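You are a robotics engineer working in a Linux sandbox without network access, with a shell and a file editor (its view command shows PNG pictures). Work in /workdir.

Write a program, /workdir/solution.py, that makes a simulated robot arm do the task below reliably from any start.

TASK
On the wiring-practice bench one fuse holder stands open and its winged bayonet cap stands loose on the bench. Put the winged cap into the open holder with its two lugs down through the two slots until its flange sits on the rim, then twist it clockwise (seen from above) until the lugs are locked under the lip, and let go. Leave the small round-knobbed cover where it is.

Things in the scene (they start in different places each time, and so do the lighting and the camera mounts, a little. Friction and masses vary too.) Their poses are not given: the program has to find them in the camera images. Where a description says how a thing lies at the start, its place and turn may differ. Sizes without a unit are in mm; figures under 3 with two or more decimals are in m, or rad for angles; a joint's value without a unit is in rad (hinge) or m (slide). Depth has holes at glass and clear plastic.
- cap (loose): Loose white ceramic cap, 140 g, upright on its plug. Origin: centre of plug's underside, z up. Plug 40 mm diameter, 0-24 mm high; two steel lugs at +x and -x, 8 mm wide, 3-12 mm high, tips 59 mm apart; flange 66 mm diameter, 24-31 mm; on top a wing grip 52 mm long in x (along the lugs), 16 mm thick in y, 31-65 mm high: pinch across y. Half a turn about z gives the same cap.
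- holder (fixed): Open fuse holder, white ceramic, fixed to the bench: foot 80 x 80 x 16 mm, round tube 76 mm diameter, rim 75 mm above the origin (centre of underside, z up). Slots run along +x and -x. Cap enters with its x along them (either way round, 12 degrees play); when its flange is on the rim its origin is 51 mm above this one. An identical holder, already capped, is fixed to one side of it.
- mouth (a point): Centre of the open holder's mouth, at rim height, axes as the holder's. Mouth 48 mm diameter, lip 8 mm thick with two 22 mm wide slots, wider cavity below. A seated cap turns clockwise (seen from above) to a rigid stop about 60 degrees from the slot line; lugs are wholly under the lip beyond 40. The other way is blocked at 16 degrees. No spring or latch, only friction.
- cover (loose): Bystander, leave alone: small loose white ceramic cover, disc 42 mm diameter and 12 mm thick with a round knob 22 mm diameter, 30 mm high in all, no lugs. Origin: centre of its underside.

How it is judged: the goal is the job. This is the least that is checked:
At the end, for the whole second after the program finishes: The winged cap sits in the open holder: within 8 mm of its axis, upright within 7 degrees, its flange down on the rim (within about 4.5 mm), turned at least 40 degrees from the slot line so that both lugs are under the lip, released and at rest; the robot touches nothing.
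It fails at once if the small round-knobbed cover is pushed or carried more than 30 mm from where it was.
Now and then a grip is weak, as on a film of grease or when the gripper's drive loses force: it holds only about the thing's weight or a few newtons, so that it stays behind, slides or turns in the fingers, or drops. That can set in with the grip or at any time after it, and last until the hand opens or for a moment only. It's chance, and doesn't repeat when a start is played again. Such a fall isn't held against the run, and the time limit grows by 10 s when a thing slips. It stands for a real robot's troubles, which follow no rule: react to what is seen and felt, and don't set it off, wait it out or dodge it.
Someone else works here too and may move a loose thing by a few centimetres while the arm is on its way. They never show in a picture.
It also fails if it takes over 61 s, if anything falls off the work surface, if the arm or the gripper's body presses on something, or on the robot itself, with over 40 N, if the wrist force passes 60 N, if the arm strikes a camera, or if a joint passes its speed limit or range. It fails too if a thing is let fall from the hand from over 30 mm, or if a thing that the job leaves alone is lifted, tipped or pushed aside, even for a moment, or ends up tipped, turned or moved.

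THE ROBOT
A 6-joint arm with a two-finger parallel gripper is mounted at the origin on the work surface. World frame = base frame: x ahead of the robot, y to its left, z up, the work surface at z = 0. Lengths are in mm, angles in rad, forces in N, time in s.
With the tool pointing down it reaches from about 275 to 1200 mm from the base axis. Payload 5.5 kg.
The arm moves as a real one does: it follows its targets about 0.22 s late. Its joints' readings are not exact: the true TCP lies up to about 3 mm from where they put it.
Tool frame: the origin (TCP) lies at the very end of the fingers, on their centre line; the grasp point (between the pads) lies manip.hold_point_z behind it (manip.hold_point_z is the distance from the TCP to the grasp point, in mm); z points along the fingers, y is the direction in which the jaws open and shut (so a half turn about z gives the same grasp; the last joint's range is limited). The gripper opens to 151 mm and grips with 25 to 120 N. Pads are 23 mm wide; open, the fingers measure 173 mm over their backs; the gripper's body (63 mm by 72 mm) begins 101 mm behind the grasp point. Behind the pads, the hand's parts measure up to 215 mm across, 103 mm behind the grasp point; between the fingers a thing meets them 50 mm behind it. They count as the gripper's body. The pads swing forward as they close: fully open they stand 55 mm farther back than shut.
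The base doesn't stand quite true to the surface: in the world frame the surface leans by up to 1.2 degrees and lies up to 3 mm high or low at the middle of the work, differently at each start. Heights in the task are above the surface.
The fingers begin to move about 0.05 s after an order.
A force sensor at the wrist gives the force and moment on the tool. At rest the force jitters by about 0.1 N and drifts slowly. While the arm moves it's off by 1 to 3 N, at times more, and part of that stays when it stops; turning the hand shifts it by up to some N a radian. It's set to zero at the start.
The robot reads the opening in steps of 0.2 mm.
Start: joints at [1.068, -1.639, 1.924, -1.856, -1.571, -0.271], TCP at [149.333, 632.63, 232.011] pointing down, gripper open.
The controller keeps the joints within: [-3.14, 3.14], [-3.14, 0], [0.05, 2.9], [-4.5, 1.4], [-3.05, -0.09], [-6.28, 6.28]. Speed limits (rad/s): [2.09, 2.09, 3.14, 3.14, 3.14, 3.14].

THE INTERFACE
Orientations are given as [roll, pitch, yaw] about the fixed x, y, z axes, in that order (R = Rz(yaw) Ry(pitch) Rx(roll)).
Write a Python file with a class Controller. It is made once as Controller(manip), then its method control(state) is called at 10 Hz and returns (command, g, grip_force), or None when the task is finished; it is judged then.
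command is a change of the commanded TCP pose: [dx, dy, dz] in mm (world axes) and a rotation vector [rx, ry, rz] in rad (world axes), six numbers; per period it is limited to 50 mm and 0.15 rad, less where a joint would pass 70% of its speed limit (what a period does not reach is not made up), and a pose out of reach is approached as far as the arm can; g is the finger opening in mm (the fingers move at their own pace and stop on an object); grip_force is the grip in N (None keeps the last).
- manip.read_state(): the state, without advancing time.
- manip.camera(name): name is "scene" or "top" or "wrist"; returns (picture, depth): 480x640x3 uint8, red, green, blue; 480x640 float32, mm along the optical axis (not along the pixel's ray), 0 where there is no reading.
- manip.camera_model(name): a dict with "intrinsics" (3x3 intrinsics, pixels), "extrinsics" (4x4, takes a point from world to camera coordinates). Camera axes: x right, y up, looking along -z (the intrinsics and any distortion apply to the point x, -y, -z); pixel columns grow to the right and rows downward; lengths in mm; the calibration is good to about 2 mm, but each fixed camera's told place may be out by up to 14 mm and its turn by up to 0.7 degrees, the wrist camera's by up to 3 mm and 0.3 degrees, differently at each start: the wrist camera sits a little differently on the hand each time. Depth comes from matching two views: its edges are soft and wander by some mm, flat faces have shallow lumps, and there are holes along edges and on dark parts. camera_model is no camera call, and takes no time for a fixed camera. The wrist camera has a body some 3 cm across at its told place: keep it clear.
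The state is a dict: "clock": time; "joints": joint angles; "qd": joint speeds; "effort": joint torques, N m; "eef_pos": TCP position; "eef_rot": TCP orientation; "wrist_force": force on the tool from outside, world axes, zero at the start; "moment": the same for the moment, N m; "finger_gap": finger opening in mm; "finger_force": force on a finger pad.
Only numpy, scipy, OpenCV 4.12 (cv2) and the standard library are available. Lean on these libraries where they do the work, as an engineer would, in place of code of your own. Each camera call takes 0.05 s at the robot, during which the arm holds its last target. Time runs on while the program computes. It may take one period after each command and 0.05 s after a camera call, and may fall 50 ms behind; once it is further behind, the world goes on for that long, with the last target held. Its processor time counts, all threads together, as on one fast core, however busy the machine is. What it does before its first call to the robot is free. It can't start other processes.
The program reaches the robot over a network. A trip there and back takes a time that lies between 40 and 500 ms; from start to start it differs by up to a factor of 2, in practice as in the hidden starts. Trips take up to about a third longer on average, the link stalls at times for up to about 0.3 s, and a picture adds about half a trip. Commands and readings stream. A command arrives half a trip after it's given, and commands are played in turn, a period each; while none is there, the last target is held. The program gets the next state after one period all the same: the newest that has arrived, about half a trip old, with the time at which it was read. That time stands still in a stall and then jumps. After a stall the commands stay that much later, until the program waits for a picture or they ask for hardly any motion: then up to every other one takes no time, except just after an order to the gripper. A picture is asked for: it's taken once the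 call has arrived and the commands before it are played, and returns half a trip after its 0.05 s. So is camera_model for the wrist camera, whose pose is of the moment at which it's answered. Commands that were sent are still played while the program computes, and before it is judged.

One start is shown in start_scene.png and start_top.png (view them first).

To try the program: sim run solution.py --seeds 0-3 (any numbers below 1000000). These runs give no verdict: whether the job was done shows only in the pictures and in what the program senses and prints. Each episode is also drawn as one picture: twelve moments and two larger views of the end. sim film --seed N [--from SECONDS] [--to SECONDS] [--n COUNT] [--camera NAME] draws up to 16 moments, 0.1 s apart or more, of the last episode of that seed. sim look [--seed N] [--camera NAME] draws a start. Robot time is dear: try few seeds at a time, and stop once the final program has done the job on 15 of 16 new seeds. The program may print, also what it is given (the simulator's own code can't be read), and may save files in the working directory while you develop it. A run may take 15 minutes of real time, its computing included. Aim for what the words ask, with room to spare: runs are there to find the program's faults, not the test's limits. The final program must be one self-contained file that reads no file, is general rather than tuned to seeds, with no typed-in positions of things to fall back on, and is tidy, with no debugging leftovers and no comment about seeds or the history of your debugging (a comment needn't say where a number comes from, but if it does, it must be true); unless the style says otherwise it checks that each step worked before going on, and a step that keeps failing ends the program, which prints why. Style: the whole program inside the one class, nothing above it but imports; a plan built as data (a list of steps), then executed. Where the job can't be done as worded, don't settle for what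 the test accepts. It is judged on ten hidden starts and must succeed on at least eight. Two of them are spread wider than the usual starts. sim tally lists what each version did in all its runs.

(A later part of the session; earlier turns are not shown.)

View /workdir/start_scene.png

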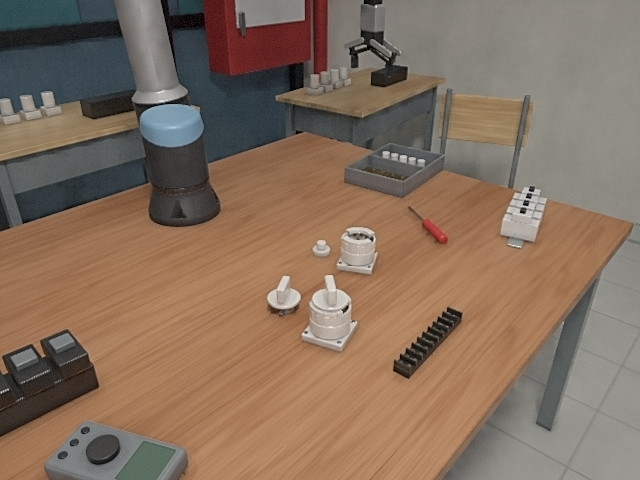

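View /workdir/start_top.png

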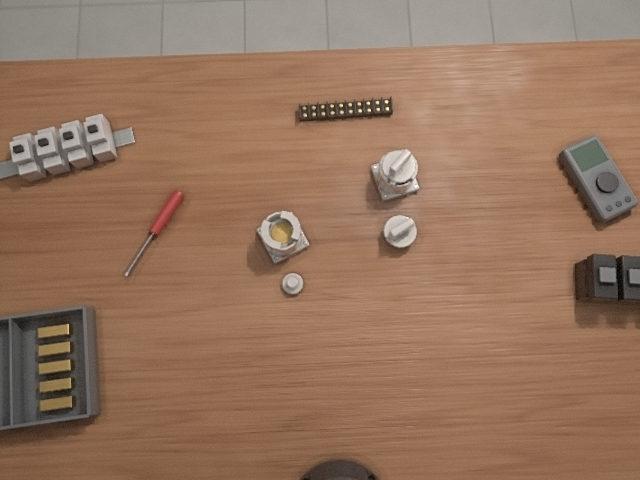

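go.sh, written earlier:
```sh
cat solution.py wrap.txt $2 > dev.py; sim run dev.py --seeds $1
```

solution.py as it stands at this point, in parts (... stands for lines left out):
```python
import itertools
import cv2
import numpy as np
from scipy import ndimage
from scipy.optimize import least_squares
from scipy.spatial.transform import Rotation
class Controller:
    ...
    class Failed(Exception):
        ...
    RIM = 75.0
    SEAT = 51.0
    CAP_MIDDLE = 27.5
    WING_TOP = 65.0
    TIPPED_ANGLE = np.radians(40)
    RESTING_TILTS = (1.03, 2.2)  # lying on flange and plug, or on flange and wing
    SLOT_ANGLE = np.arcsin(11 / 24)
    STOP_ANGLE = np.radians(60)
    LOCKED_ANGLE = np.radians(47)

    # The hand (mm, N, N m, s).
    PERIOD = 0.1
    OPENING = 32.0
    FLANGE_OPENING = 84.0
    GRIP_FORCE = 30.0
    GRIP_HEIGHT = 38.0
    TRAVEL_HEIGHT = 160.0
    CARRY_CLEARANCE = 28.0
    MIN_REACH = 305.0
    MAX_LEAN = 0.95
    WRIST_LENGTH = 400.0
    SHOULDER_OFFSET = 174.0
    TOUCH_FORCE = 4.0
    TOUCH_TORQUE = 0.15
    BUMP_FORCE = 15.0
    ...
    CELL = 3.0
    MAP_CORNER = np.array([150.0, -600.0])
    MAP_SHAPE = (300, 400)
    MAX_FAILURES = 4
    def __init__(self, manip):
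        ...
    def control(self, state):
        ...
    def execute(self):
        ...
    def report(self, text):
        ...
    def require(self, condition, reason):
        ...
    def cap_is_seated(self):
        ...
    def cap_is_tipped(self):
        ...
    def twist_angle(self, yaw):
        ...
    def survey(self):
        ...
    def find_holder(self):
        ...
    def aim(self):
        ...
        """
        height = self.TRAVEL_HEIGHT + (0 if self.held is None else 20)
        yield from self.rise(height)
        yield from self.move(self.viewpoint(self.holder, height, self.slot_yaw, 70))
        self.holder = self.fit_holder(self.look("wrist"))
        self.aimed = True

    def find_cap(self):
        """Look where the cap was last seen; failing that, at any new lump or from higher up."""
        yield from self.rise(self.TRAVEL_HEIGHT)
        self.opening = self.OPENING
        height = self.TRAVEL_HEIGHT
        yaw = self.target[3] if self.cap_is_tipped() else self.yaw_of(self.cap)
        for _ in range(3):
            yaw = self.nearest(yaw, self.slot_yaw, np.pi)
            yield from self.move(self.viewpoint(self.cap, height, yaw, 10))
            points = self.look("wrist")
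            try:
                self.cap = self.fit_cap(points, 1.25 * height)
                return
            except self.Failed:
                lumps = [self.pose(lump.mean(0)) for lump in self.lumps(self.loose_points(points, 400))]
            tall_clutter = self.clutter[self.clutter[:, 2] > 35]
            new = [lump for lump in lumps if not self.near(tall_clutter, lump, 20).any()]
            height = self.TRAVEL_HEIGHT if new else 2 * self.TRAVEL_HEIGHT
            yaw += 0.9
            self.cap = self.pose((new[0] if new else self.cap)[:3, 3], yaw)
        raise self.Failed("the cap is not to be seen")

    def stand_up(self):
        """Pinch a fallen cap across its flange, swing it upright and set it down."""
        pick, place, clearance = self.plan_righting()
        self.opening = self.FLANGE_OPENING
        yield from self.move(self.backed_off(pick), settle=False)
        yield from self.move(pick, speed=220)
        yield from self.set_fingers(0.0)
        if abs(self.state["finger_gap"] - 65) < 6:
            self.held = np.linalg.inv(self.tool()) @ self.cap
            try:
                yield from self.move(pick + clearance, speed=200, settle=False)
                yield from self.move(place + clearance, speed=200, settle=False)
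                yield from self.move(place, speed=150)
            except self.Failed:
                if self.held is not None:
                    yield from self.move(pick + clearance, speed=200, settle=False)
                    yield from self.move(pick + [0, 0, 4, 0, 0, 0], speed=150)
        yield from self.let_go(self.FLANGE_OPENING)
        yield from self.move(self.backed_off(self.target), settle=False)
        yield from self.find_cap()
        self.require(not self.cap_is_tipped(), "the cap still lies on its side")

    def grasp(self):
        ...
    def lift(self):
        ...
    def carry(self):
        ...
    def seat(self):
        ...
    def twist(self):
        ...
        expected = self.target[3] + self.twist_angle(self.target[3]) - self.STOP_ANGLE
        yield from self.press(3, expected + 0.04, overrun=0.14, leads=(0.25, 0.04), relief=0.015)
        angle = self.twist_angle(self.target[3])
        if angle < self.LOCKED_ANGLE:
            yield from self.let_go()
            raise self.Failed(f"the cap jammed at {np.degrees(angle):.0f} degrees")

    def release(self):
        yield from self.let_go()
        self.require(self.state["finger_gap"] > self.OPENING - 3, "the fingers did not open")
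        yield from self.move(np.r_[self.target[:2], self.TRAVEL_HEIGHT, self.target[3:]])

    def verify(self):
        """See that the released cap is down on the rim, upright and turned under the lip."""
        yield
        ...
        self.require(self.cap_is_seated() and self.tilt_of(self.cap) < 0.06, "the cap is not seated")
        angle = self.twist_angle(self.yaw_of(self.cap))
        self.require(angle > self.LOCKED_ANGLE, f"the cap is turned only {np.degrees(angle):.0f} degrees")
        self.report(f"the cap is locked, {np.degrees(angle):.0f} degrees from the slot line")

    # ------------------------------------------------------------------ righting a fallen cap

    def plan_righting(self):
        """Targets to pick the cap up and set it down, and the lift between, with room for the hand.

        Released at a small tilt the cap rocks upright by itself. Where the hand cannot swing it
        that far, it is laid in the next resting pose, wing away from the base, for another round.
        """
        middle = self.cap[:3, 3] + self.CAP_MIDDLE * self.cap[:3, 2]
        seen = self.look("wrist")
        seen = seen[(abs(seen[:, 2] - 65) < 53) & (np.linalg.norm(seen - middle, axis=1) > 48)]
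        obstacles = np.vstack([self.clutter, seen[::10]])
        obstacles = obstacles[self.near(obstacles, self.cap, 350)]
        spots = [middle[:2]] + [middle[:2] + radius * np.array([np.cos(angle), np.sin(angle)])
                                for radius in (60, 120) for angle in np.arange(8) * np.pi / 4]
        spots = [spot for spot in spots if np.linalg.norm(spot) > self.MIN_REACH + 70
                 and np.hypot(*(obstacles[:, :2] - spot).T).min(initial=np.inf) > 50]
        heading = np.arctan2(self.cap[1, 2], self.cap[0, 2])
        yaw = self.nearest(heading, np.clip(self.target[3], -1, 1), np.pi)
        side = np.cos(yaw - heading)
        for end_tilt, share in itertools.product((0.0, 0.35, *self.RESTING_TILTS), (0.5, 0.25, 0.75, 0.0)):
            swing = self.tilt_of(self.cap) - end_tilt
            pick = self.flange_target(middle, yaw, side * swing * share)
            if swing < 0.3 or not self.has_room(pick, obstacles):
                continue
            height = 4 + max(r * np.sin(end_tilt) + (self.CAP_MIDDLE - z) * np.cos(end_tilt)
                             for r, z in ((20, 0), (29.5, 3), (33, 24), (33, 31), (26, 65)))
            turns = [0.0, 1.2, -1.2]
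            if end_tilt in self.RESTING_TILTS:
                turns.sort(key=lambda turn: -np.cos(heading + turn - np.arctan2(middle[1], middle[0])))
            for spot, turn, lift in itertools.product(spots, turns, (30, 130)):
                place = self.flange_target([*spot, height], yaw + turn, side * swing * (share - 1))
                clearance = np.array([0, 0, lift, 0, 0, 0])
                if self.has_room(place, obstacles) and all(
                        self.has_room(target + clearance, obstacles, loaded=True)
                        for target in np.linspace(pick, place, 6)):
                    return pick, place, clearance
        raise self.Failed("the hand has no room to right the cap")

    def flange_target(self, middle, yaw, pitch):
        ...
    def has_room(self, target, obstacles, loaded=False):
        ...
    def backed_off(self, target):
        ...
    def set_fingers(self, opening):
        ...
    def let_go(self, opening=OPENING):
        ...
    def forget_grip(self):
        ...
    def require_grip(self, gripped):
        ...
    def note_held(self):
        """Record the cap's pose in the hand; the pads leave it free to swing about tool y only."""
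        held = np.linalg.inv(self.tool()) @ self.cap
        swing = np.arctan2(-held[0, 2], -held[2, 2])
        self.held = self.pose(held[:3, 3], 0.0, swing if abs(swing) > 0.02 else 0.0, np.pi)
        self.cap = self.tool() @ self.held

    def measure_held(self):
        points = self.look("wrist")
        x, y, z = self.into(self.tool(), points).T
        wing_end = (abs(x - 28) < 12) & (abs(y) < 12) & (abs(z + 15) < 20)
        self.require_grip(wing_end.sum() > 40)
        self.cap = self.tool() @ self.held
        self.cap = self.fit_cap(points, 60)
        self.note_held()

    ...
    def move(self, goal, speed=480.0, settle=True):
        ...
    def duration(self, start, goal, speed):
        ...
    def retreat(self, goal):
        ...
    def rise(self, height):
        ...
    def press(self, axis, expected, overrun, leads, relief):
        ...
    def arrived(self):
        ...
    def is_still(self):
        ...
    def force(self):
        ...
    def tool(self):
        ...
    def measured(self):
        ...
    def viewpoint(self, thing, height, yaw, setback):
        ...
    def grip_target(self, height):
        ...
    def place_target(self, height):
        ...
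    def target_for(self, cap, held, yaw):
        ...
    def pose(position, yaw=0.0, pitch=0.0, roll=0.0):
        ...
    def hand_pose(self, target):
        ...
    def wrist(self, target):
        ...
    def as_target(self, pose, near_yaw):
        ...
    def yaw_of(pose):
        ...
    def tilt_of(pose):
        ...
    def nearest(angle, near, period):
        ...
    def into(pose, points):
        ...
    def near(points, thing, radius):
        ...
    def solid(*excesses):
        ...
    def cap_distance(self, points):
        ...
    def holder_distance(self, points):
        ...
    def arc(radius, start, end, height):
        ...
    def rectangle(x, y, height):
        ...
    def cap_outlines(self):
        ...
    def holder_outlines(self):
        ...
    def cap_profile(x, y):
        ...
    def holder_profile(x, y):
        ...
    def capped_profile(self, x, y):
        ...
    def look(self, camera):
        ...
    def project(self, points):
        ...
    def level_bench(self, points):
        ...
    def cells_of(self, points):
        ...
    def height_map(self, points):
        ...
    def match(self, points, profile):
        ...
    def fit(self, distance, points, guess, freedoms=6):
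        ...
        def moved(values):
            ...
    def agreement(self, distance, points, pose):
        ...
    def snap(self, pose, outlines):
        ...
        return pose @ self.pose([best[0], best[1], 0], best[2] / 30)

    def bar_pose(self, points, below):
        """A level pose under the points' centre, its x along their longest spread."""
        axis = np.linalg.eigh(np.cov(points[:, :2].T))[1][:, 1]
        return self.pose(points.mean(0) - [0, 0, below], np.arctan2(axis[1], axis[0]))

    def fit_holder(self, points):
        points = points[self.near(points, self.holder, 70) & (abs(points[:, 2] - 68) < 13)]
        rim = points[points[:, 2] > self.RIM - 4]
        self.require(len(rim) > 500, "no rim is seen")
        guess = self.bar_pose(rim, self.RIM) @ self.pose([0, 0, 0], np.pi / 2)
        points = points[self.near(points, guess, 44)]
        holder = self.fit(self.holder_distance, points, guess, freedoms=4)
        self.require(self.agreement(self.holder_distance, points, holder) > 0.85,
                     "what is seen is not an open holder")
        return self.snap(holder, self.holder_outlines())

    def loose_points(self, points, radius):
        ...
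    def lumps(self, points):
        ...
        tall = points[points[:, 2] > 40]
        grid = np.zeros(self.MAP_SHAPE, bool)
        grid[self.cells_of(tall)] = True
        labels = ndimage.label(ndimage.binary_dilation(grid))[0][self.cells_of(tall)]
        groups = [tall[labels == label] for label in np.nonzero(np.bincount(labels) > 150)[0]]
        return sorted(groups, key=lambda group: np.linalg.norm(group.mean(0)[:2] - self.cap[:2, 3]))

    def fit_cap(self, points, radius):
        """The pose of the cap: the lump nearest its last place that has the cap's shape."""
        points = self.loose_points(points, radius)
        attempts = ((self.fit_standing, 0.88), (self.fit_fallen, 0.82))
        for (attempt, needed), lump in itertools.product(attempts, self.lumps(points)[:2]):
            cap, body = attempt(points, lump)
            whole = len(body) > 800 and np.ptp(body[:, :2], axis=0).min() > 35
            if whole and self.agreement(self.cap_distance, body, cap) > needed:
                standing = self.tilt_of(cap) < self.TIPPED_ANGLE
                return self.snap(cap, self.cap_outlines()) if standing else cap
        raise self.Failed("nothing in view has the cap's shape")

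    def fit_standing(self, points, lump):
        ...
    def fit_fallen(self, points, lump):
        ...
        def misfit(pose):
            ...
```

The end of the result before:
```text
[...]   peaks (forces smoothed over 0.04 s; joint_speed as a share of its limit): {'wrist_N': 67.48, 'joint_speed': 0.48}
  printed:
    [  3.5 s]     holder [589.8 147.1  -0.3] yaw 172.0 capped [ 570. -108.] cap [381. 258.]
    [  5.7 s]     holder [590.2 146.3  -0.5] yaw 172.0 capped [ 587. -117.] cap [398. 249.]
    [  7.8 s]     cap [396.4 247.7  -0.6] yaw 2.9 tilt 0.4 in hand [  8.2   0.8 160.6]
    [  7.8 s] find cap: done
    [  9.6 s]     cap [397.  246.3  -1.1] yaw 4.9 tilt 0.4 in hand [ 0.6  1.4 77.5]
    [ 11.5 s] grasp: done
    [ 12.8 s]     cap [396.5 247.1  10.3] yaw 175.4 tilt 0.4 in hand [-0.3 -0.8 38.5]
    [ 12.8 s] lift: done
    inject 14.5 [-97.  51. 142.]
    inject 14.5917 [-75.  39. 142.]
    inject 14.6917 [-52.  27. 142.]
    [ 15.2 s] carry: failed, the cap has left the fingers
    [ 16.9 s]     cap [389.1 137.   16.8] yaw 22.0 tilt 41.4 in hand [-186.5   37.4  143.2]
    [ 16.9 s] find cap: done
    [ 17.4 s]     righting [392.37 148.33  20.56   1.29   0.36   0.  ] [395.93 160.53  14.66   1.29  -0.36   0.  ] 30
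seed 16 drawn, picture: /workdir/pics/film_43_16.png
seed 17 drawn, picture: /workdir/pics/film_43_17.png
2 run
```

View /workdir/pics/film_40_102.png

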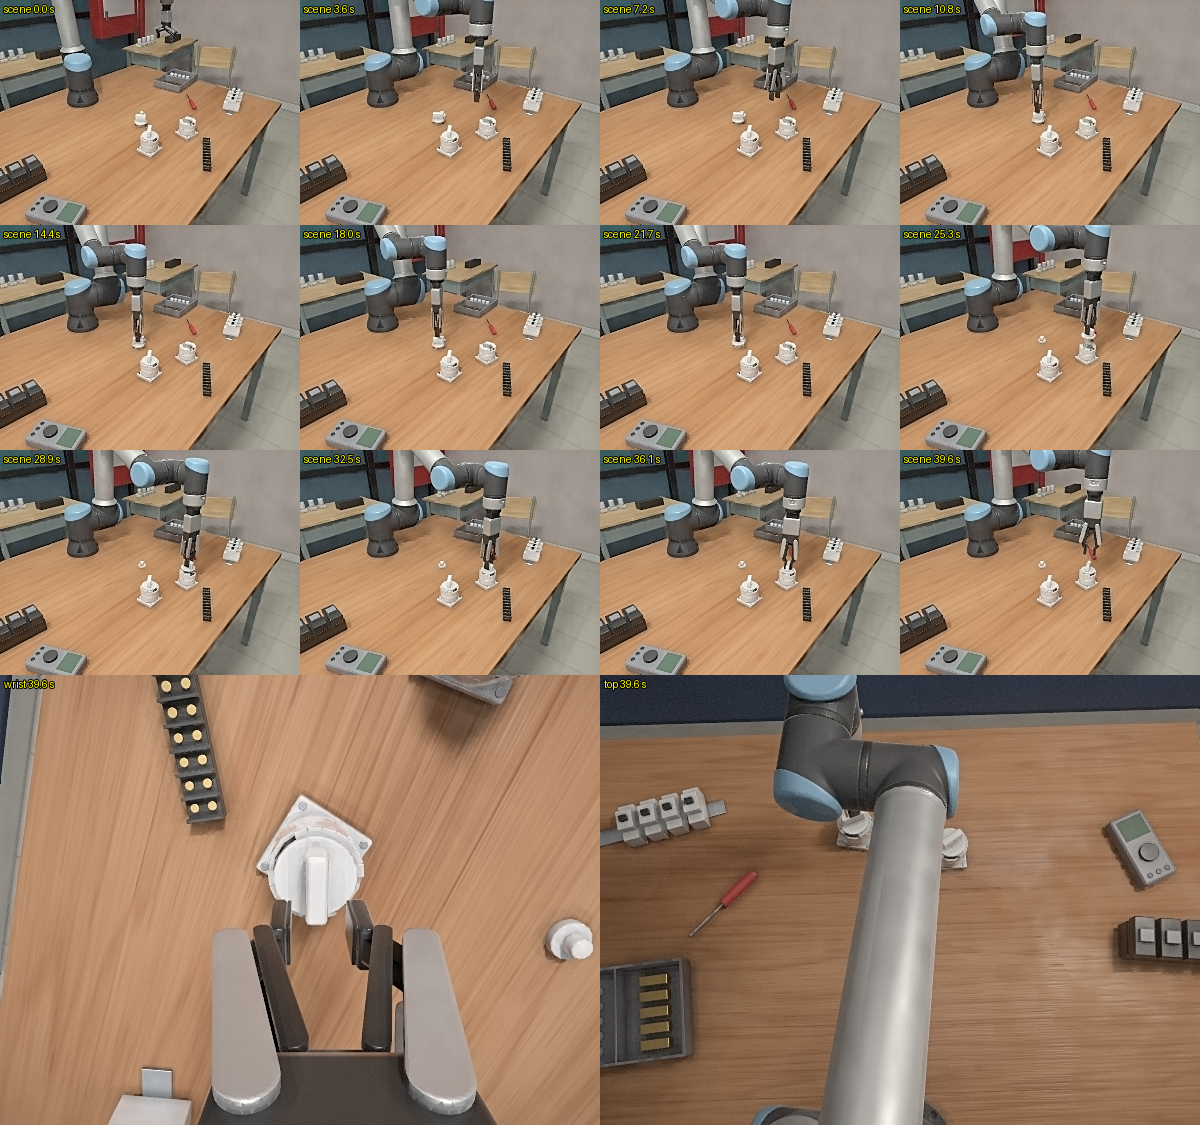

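```bash
cd /workdir; sim film --seed 17 --from 15 --to 23.2 --n 16 --camera wrist; ls -t pics | head -1; cp pics/$(ls -t pics | head -1) m.png
```

View /workdir/m.png

```text
picture: /workdir/pics/part_2_17.png
part_2_17.png
```

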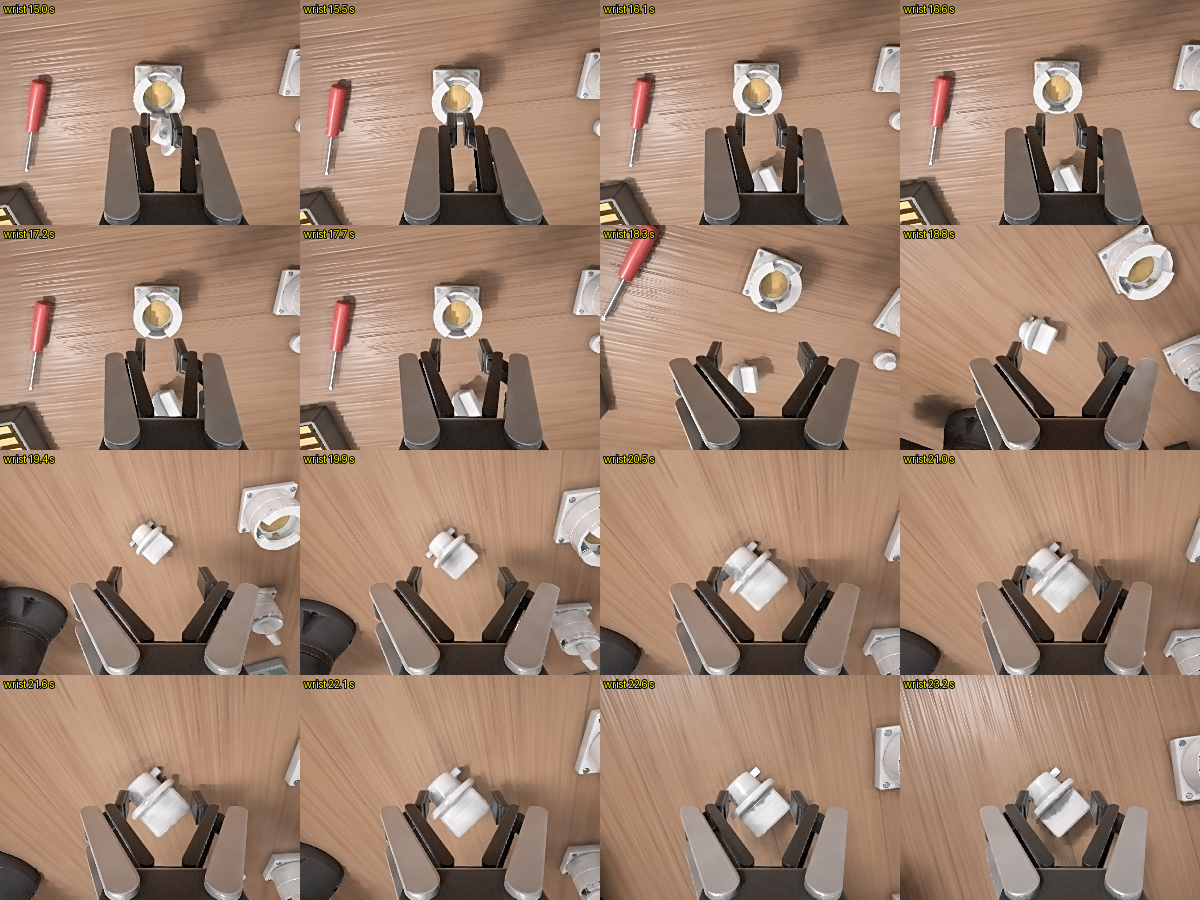

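```bash
cd /workdir; python3 - <<'E'
s=open('solution.py').read()
def rep(a,b):
    global s
    assert s.count(a)==1,(s.count(a),a)
    s=s.replace(a,b)
a=s.index("    def find_cap"); b=s.index("        self.opening = self.FLANGE_OPENING")
s=s[:a]+'''    def find_cap(self):
        """Look where the cap was last seen; failing that, at any new lump or from higher up.

        A fallen cap's pose is trusted only if it is seen from straight above, unhidden by the hand.
        """
        yield from self.rise(self.TRAVEL_HEIGHT)
        self.opening = self.OPENING
        height = self.TRAVEL_HEIGHT
        yaw = self.target[3] if self.cap_is_tipped() else self.yaw_of(self.cap)
        for _ in range(4):
            yaw = self.nearest(yaw, self.slot_yaw, np.pi)
            yield from self.move(self.viewpoint(self.cap, height, yaw, 10))
            points = self.look("wrist")
            try:
                self.cap = self.fit_cap(points, 1.25 * height)
            except self.Failed:
                lump = self.new_lump(points)
                height = self.TRAVEL_HEIGHT * (2 if lump is None else 1)
                yaw += 0.9
                self.cap = self.pose((self.cap if lump is None else lump)[:3, 3], yaw)
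                continue
            ahead, aside, _ = self.into(self.tool(), self.cap[:3, 3])
            if not self.cap_is_tipped() or (height == self.TRAVEL_HEIGHT and np.hypot(ahead - 30, aside) < 55):
                return
            height = self.TRAVEL_HEIGHT
        raise self.Failed("the cap is not to be seen")

    def stand_up(self):
        """Pinch a fallen cap across its flange, swing it upright and set it down."""
        before, points = self.cap, self.look("wrist")
        self.cap = self.fit_cap(points, 120)
        self.require(np.linalg.norm(self.cap[:3, 3] - before[:3, 3]) < 8
                     and self.cap[:3, 2] @ before[:3, 2] > 0.98, "the cap is not at rest")
        pick, place, clearance = self.plan_righting(points)
'''+s[b:]
rep("def plan_righting(self):","def plan_righting(self, seen):")
rep('''        seen = self.look("wrist")
''','')
rep('''    def fit_cap(''','''    def new_lump(self, points):
        """The place of the nearest lump that did not stand there at the survey, or None."""
        tall_clutter = self.clutter[self.clutter[:, 2] > 35]
        places = (self.pose(lump.mean(0)) for lump in self.lumps(self.loose_points(points, 400)))
        return next((place for place in places if not self.near(tall_clutter, place, 20).any()), None)

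    def fit_cap(''')
rep('''            if not self.cap_is_tipped() or (height == self.TRAVEL_HEIGHT and np.hypot(ahead - 30, aside) < 55):
''','''            in_full_view = height == self.TRAVEL_HEIGHT and np.hypot(ahead - 30, aside) < 55
            if in_full_view or not self.cap_is_tipped():
''')
rep('''    def release(self):
''','''    def release(self):
        """Open the fingers and draw the hand straight up."""
''')
rep('''    def measure_held(self):
''','''    def measure_held(self):
        """See that the wing is still between the pads, and measure how it sits there."""
''')
rep('''    def fit_holder(self, points):
''','''    def fit_holder(self, points):
        """The pose of the open holder near its last place, from the two halves of its lip."""
''')
rep("    # The hand (mm, N, N m, s).","    # Hand and arm (mm, rad, N, N m, s).")
open('solution.py','w').write(s)
w=open('wrap.txt').read().replace("plan_righting(self)","plan_righting(self,p)").replace("plan_righting()","plan_righting(p)")
open('wrap.txt','w').write(w)
E
sh go.sh 17-18 inj2.txt | grep -v "find holder\|survey\|aim"
```

```text
seed 17: stopped at 61.00 s: out of time (61.0 s, 1.59 s of it while the program computed)
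  peaks (forces smoothed over 0.04 s; joint_speed as a share of its limit): {'wrist_N': 13.78, 'joint_speed': 0.57}
  printed:
    [  3.6 s]     holder [589.8 147.1  -0.4] yaw 172.0 capped [ 570. -108.] cap [381. 258.]
    [  5.9 s]     holder [590.4 146.2  -0.6] yaw 171.8 capped [ 587. -117.] cap [398. 249.]
    [  7.8 s]     cap [396.6 247.4  -0.5] yaw 3.4 tilt 0.2 in hand [  8.2   1.1 160.5]
    [  7.8 s] find cap: done
    [  9.6 s]     cap [397.1 246.7  -1.1] yaw 4.9 tilt 0.2 in hand [ 0.5  0.7 77.6]
    [ 11.5 s] grasp: done
    [ 12.8 s]     cap [396.4 247.5  10.3] yaw 174.6 tilt 0.6 in hand [-0.4 -0.8 38.4]
    [ 12.8 s] lift: done
    inject 14.3667 [-124.   65.  142.]
    inject 14.4667 [-99.  53. 142.]
    inject 14.5667 [-75.  40. 142.]
    [ 15.0 s] carry: failed, the cap has left the fingers
    [ 19.0 s]     cap [413.  171.4  37.9] yaw 36.8 tilt 101.5 in hand [ 27.9  -4.2 122.1]
    [ 19.0 s] find cap: done
    [ 19.6 s]     cap [413.2 171.3  37.9] yaw 43.7 tilt 101.4 in hand [ 28.   -4.  122.1]
    [ 19.6 s]     righting [392.69 159.52  14.77   0.52  -0.18   0.  ] [391.23 148.51  26.6    1.72   0.55   0.  ] 30
    [ 31.1 s]     cap [392.6 146.2  37.3] yaw 84.3 tilt 100.7 in hand [ 45.2  -1.4 122.7]
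    [ 31.1 s] stand cap up: failed, the cap still lies on its side
    [ 32.8 s]     cap [393.6 147.   37.8] yaw 87.0 tilt 101.0 in hand [  9.3  -1.2 122.2]
    [ 32.8 s] find cap: done
    [ 33.2 s]     cap [393.8 147.   37.7] yaw 88.9 tilt 100.8 in hand [  9.4  -1.3 122.3]
    [ 33.2 s]     righting [395.2  133.9   21.08  -1.47   0.88   0.  ] [398.07 106.3   20.03  -1.47  -0.88   0.  ] 30
    [ 45.1 s]     cap [394.4 118.6   0.1] yaw 91.4 tilt 0.2 in hand [ 11.1   2.1 159.9]
    [ 45.1 s] stand cap up: done
    [ 46.7 s]     cap [395.  118.1  -0.4] yaw 96.3 tilt 0.2 in hand [ 0.5 -1.4 77.5]
    [ 48.9 s] grasp: done
    [ 50.2 s]     cap [396.  118.   11.1] yaw 85.4 tilt 0.4 in hand [ 0.3 -2.  38.4]
    [ 50.2 s] lift: done
    [ 53.5 s]     cap [589.  145.1 102.3] yaw 156.1 tilt 0.1 in hand [-0.7 -0.7 38.4]
    [ 53.5 s] carry: done
    [ 59.7 s]     cap [590.4 146.3  50.3] yaw 160.9 tilt 0.1 in hand [-0.5 -0.8 38.4]
    [ 59.7 s] seat: done
seed 18: ran (53.34 s, 1.39 s of it while the program computed)
  peaks (forces smoothed over 0.04 s; joint_speed as a share of its limit): {'wrist_N': 13.01, 'joint_speed': 0.58}; upsets: ['cap was moved 35 mm at 2.9 s']
  printed:
    [  4.7 s]     holder [ 584.3 -158.7    0.3] yaw 155.4 capped [645. 144.] cap [453.  -9.]
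    [  7.3 s]     holder [ 583.8 -157.     0.1] yaw 155.2 capped [644. 138.] cap [452. -15.]
    [  9.4 s]     cap [477.9   4.9  -0.5] yaw 3.8 tilt 0.5 in hand [ 35.6 -19.6 160.5]
    [  9.4 s] find cap: done
    [ 11.7 s]     cap [477.5   4.7  -0.8] yaw 4.2 tilt 0.1 in hand [-0.4  0.2 77.2]
    [ 13.7 s] grasp: done
    [ 15.1 s]     cap [477.4   4.6  11. ] yaw 174.8 tilt 0.4 in hand [-0.   0.1 38.1]
    [ 15.1 s] lift: done
    inject 16.625 [-66. 102. 141.]
    inject 16.725 [-52.  80. 142.]
    inject 16.825 [-37.  58. 142.]
    [ 17.3 s] carry: failed, the cap has left the fingers
    [ 21.5 s]     cap [484.7 -81.3  14.5] yaw 140.9 tilt 57.7 in hand [ 37.5 -10.2 145.5]
    [ 21.5 s] find cap: done
    [ 22.2 s]     cap [485.  -81.5  14.6] yaw 140.2 tilt 58.0 in hand [ 37.7  -9.8 145.4]
    [ 22.2 s]     righting [472.5  -88.92  13.47   0.54  -0.51   0.  ] [457.52 -97.85  15.76   0.54   0.51   0.  ] 30
    [ 32.0 s]     cap [464.5 -89.3  -0.2] yaw 159.8 tilt 0.5 in hand [  8.2  -3.5 160.2]
    [ 32.0 s] stand cap up: done
    [ 33.9 s]     cap [464.1 -89.6  -0.1] yaw 157.5 tilt 0.2 in hand [-0.2  0.5 76.9]
    [ 35.8 s] grasp: done
    [ 37.2 s]     cap [464.5 -89.2  11.6] yaw 145.1 tilt 0.3 in hand [ 0.3 -0.4 38.1]
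    [ 37.2 s] lift: done
    [ 39.9 s]     cap [ 582.1 -156.6  103. ] yaw 145.3 tilt 0.3 in hand [-1.3 -0.1 38.1]
    [ 39.9 s] carry: done
    [ 46.2 s]     cap [ 583.4 -157.1   51.4] yaw 145.5 tilt 0.7 in hand [-1.6  0.1 38. ]
    [ 46.2 s] seat: done
    [ 49.5 s] twist: done
    [ 51.2 s] release: done
    [ 51.9 s]     cap [ 585.7 -157.1   50.9] yaw 96.3 tilt 0.2 in hand [ -0.5  -0.7 109.1]
    [ 51.9 s] the cap is locked, 59 degrees from the slot line
    [ 51.9 s] verify: done
    log 112267
seed 17 drawn, picture: /workdir/pics/film_45_17.png
seed 18 drawn, picture: /workdir/pics/film_45_18.png
2 run
```

```bash
cd /workdir; sim run solution.py --seeds 200-207 | grep -v ": done"
```

```text
seed 200: ran (31.27 s, 0.63 s of it while the program computed)
  peaks (forces smoothed over 0.04 s; joint_speed as a share of its limit): {'wrist_N': 12.43, 'joint_speed': 0.48}
  printed:
    [ 29.9 s] the cap is locked, 58 degrees from the slot line
seed 201: ran (28.78 s, 0.49 s of it while the program computed)
  peaks (forces smoothed over 0.04 s; joint_speed as a share of its limit): {'wrist_N': 14.97, 'joint_speed': 0.46}
  printed:
    [ 27.4 s] the cap is locked, 59 degrees from the slot line
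seed 202: ran (30.64 s, 0.73 s of it while the program computed)
  peaks (forces smoothed over 0.04 s; joint_speed as a share of its limit): {'wrist_N': 13.72, 'joint_speed': 0.56}
  printed:
    [ 29.3 s] the cap is locked, 60 degrees from the slot line
seed 203: ran (27.71 s, 0.69 s of it while the program computed)
  peaks (forces smoothed over 0.04 s; joint_speed as a share of its limit): {'wrist_N': 11.86, 'joint_speed': 0.42}; upsets: ['cap was moved 23 mm at 2.6 s']
  printed:
    [ 26.3 s] the cap is locked, 58 degrees from the slot line
seed 204: ran (28.06 s, 0.77 s of it while the program computed)
  peaks (forces smoothed over 0.04 s; joint_speed as a share of its limit): {'wrist_N': 10.16, 'joint_speed': 0.43}
  printed:
    [ 26.6 s] the cap is locked, 58 degrees from the slot line
seed 205: ran (32.49 s, 0.66 s of it while the program computed)
  peaks (forces smoothed over 0.04 s; joint_speed as a share of its limit): {'wrist_N': 14.83, 'joint_speed': 0.5}; upsets: ['cap was moved 21 mm at 2.8 s']
  printed:
    [ 31.1 s] the cap is locked, 58 degrees from the slot line
seed 206: ran (27.92 s, 0.66 s of it while the program computed)
  peaks (forces smoothed over 0.04 s; joint_speed as a share of its limit): {'wrist_N': 15.87, 'joint_speed': 0.47}; upsets: ['cap was moved 22 mm at 6.4 s']
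  printed:
    [ 26.5 s] the cap is locked, 59 degrees from the slot line
seed 207: ran (29.57 s, 0.88 s of it while the program computed)
  peaks (forces smoothed over 0.04 s; joint_speed as a share of its limit): {'wrist_N': 22.16, 'joint_speed': 0.39}; upsets: ['cap was moved 16 mm at 6.7 s']
  printed:
    [ 28.2 s] the cap is locked, 56 degrees from the slot line
seed 200 drawn, picture: /workdir/pics/film_53_200.png
seed 201 drawn, picture: /workdir/pics/film_53_201.png
seed 202 drawn, picture: /workdir/pics/film_53_202.png
seed 203 drawn, picture: /workdir/pics/film_53_203.png
seed 204 drawn, picture: /workdir/pics/film_53_204.png
seed 205 drawn, picture: /workdir/pics/film_53_205.png
seed 206 drawn, picture: /workdir/pics/film_53_206.png
seed 207 drawn, picture: /workdir/pics/film_53_207.png
8 run
```

```bash
cd /workdir; sim run solution.py --seeds 208-215 | grep -v ": done"; sim tally | tail -30; python3 - <<'E'
import cv2,numpy as np,glob,os
o=[]
for s in range(200,216):
    f=max(glob.glob(f'pics/film_*_{s}.png'),key=os.path.getmtime); im=cv2.imread(f)[675:,:600]
    o.append(cv2.putText(cv2.resize(im,(480,360)),str(s),(400,30),0,.8,(255,0,0),2))
cv2.imwrite('m.png',np.vstack([np.hstack(o[i:i+4]) for i in range(0,16,4)]))
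E
```

View /workdir/m.png

```text
seed 208: ran (30.48 s, 0.72 s of it while the program computed)
  peaks (forces smoothed over 0.04 s; joint_speed as a share of its limit): {'wrist_N': 15.31, 'joint_speed': 0.43}
  printed:
    [ 29.1 s] the cap is locked, 58 degrees from the slot line
seed 209: ran (32.01 s, 0.69 s of it while the program computed)
  peaks (forces smoothed over 0.04 s; joint_speed as a share of its limit): {'wrist_N': 13.76, 'joint_speed': 0.51}
  printed:
    [ 30.6 s] the cap is locked, 59 degrees from the slot line
seed 210: ran (31.48 s, 0.78 s of it while the program computed)
  peaks (forces smoothed over 0.04 s; joint_speed as a share of its limit): {'wrist_N': 11.51, 'joint_speed': 0.58}; upsets: ['cap was moved 23 mm at 3.4 s']
  printed:
    [ 30.1 s] the cap is locked, 63 degrees from the slot line
seed 211: ran (28.31 s, 0.53 s of it while the program computed)
  peaks (forces smoothed over 0.04 s; joint_speed as a share of its limit): {'wrist_N': 13.48, 'joint_speed': 0.39}; upsets: ['cap was moved 22 mm at 6.6 s']
  printed:
    [ 27.0 s] the cap is locked, 60 degrees from the slot line
seed 212: ran (29.93 s, 0.7 s of it while the program computed)
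  peaks (forces smoothed over 0.04 s; joint_speed as a share of its limit): {'wrist_N': 12.94, 'joint_speed': 0.58}
  printed:
    [ 28.5 s] the cap is locked, 56 degrees from the slot line
seed 213: ran (29.08 s, 0.62 s of it while the program computed)
  peaks (forces smoothed over 0.04 s; joint_speed as a share of its limit): {'wrist_N': 14.26, 'joint_speed': 0.5}
  printed:
    [ 27.7 s] the cap is locked, 61 degrees from the slot line
seed 214: ran (29.3 s, 0.69 s of it while the program computed)
  peaks (forces smoothed over 0.04 s; joint_speed as a share of its limit): {'wrist_N': 5.06, 'joint_speed': 0.55}; upsets: ['cap was moved 24 mm at 2.2 s']
  printed:
    [ 27.9 s] the cap is locked, 58 degrees from the slot line
seed 215: ran (31.15 s, 0.76 s of it while the program computed)
  peaks (forces smoothed over 0.04 s; joint_speed as a share of its limit): {'wrist_N': 14.14, 'joint_speed': 0.49}; upsets: ['cap was moved 25 mm at 2.4 s']
  printed:
    [ 29.7 s] the cap is locked, 61 degrees from the slot line
seed 208 drawn, picture: /workdir/pics/film_61_208.png
seed 209 drawn, picture: /workdir/pics/film_61_209.png
seed 210 drawn, picture: /workdir/pics/film_61_210.png
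seed 211 drawn, picture: /workdir/pics/film_61_211.png
seed 212 drawn, picture: /workdir/pics/film_61_212.png
seed 213 drawn, picture: /workdir/pics/film_61_213.png
seed 214 drawn, picture: /workdir/pics/film_61_214.png
seed 215 drawn, picture: /workdir/pics/film_61_215.png
8 run
versions 1-4: 13 runs
version 5, dev.py: 2 runs, on seeds 0-1; peak wrist force 34 N, highest fall 0 mm, largest shift of a thing to be left alone 0 mm
version 6, dev.py: 4 runs, on seeds 2-5; peak wrist force 23 N, highest fall 0 mm, largest shift of a thing to be left alone 0 mm
version 7, dev.py: 4 runs, on seeds 6-9; peak wrist force 49 N, highest fall 75 mm, largest shift of a thing to be left alone 0 mm
version 8, dev.py: 4 runs, on seeds 9-12; peak wrist force 60 N, highest fall 117 mm, largest shift of a thing to be left alone 0 mm
version 9, dev.py: 3 runs, on seeds 9-11; peak wrist force 34 N, highest fall 116 mm, largest shift of a thing to be left alone 0 mm
version 10, dev.py: 1 runs, on seeds 9; peak wrist force 6 N, highest fall 67 mm, largest shift of a thing to be left alone 0 mm
version 11, dev.py: 3 runs, on seeds 13-15; peak wrist force 12 N, highest fall 80 mm, largest shift of a thing to be left alone 0 mm
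version 12, solution.py: 6 runs, on seeds 100-105; peak wrist force 14 N, highest fall 0 mm, largest shift of a thing to be left alone 0 mm
version 13, dev.py: 1 runs, on seeds 9; peak wrist force 14 N, highest fall 69 mm, largest shift of a thing to be left alone 0 mm
version 14, dev.py: 2 runs, on seeds 16-17; peak wrist force 68 N, highest fall 28 mm, largest shift of a thing to be left alone 0 mm
version 15, dev.py: 2 runs, on seeds 17-18; peak wrist force 14 N, highest fall 27 mm, largest shift of a thing to be left alone 0 mm
version 16, solution.py as it stands: 16 runs, on seeds 200-215; peak wrist force 22 N, highest fall 0 mm, largest shift of a thing to be left alone 0 mm
```

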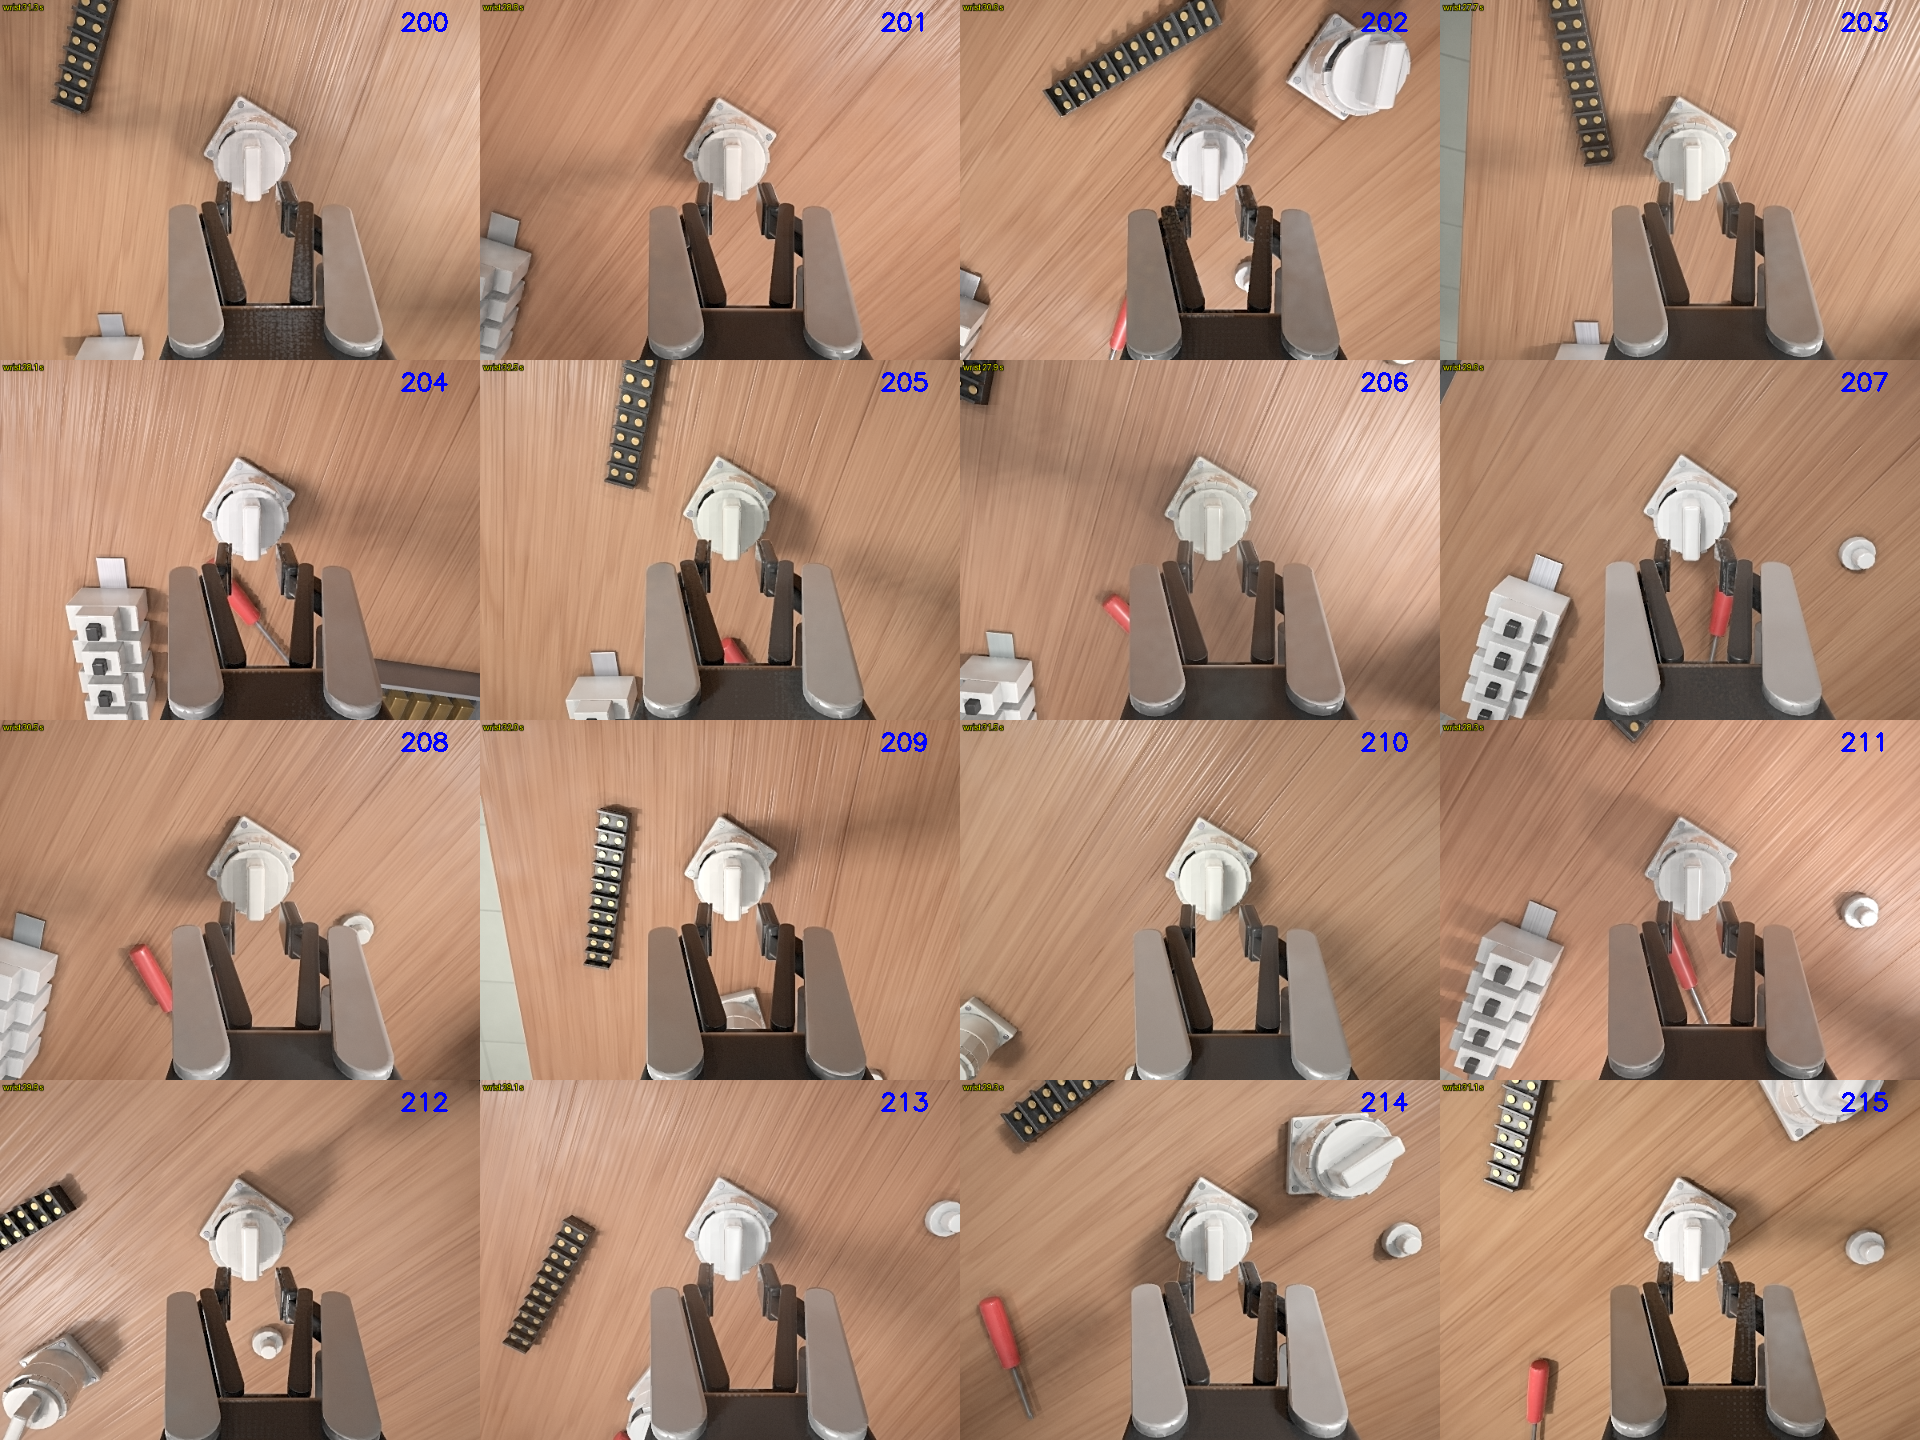

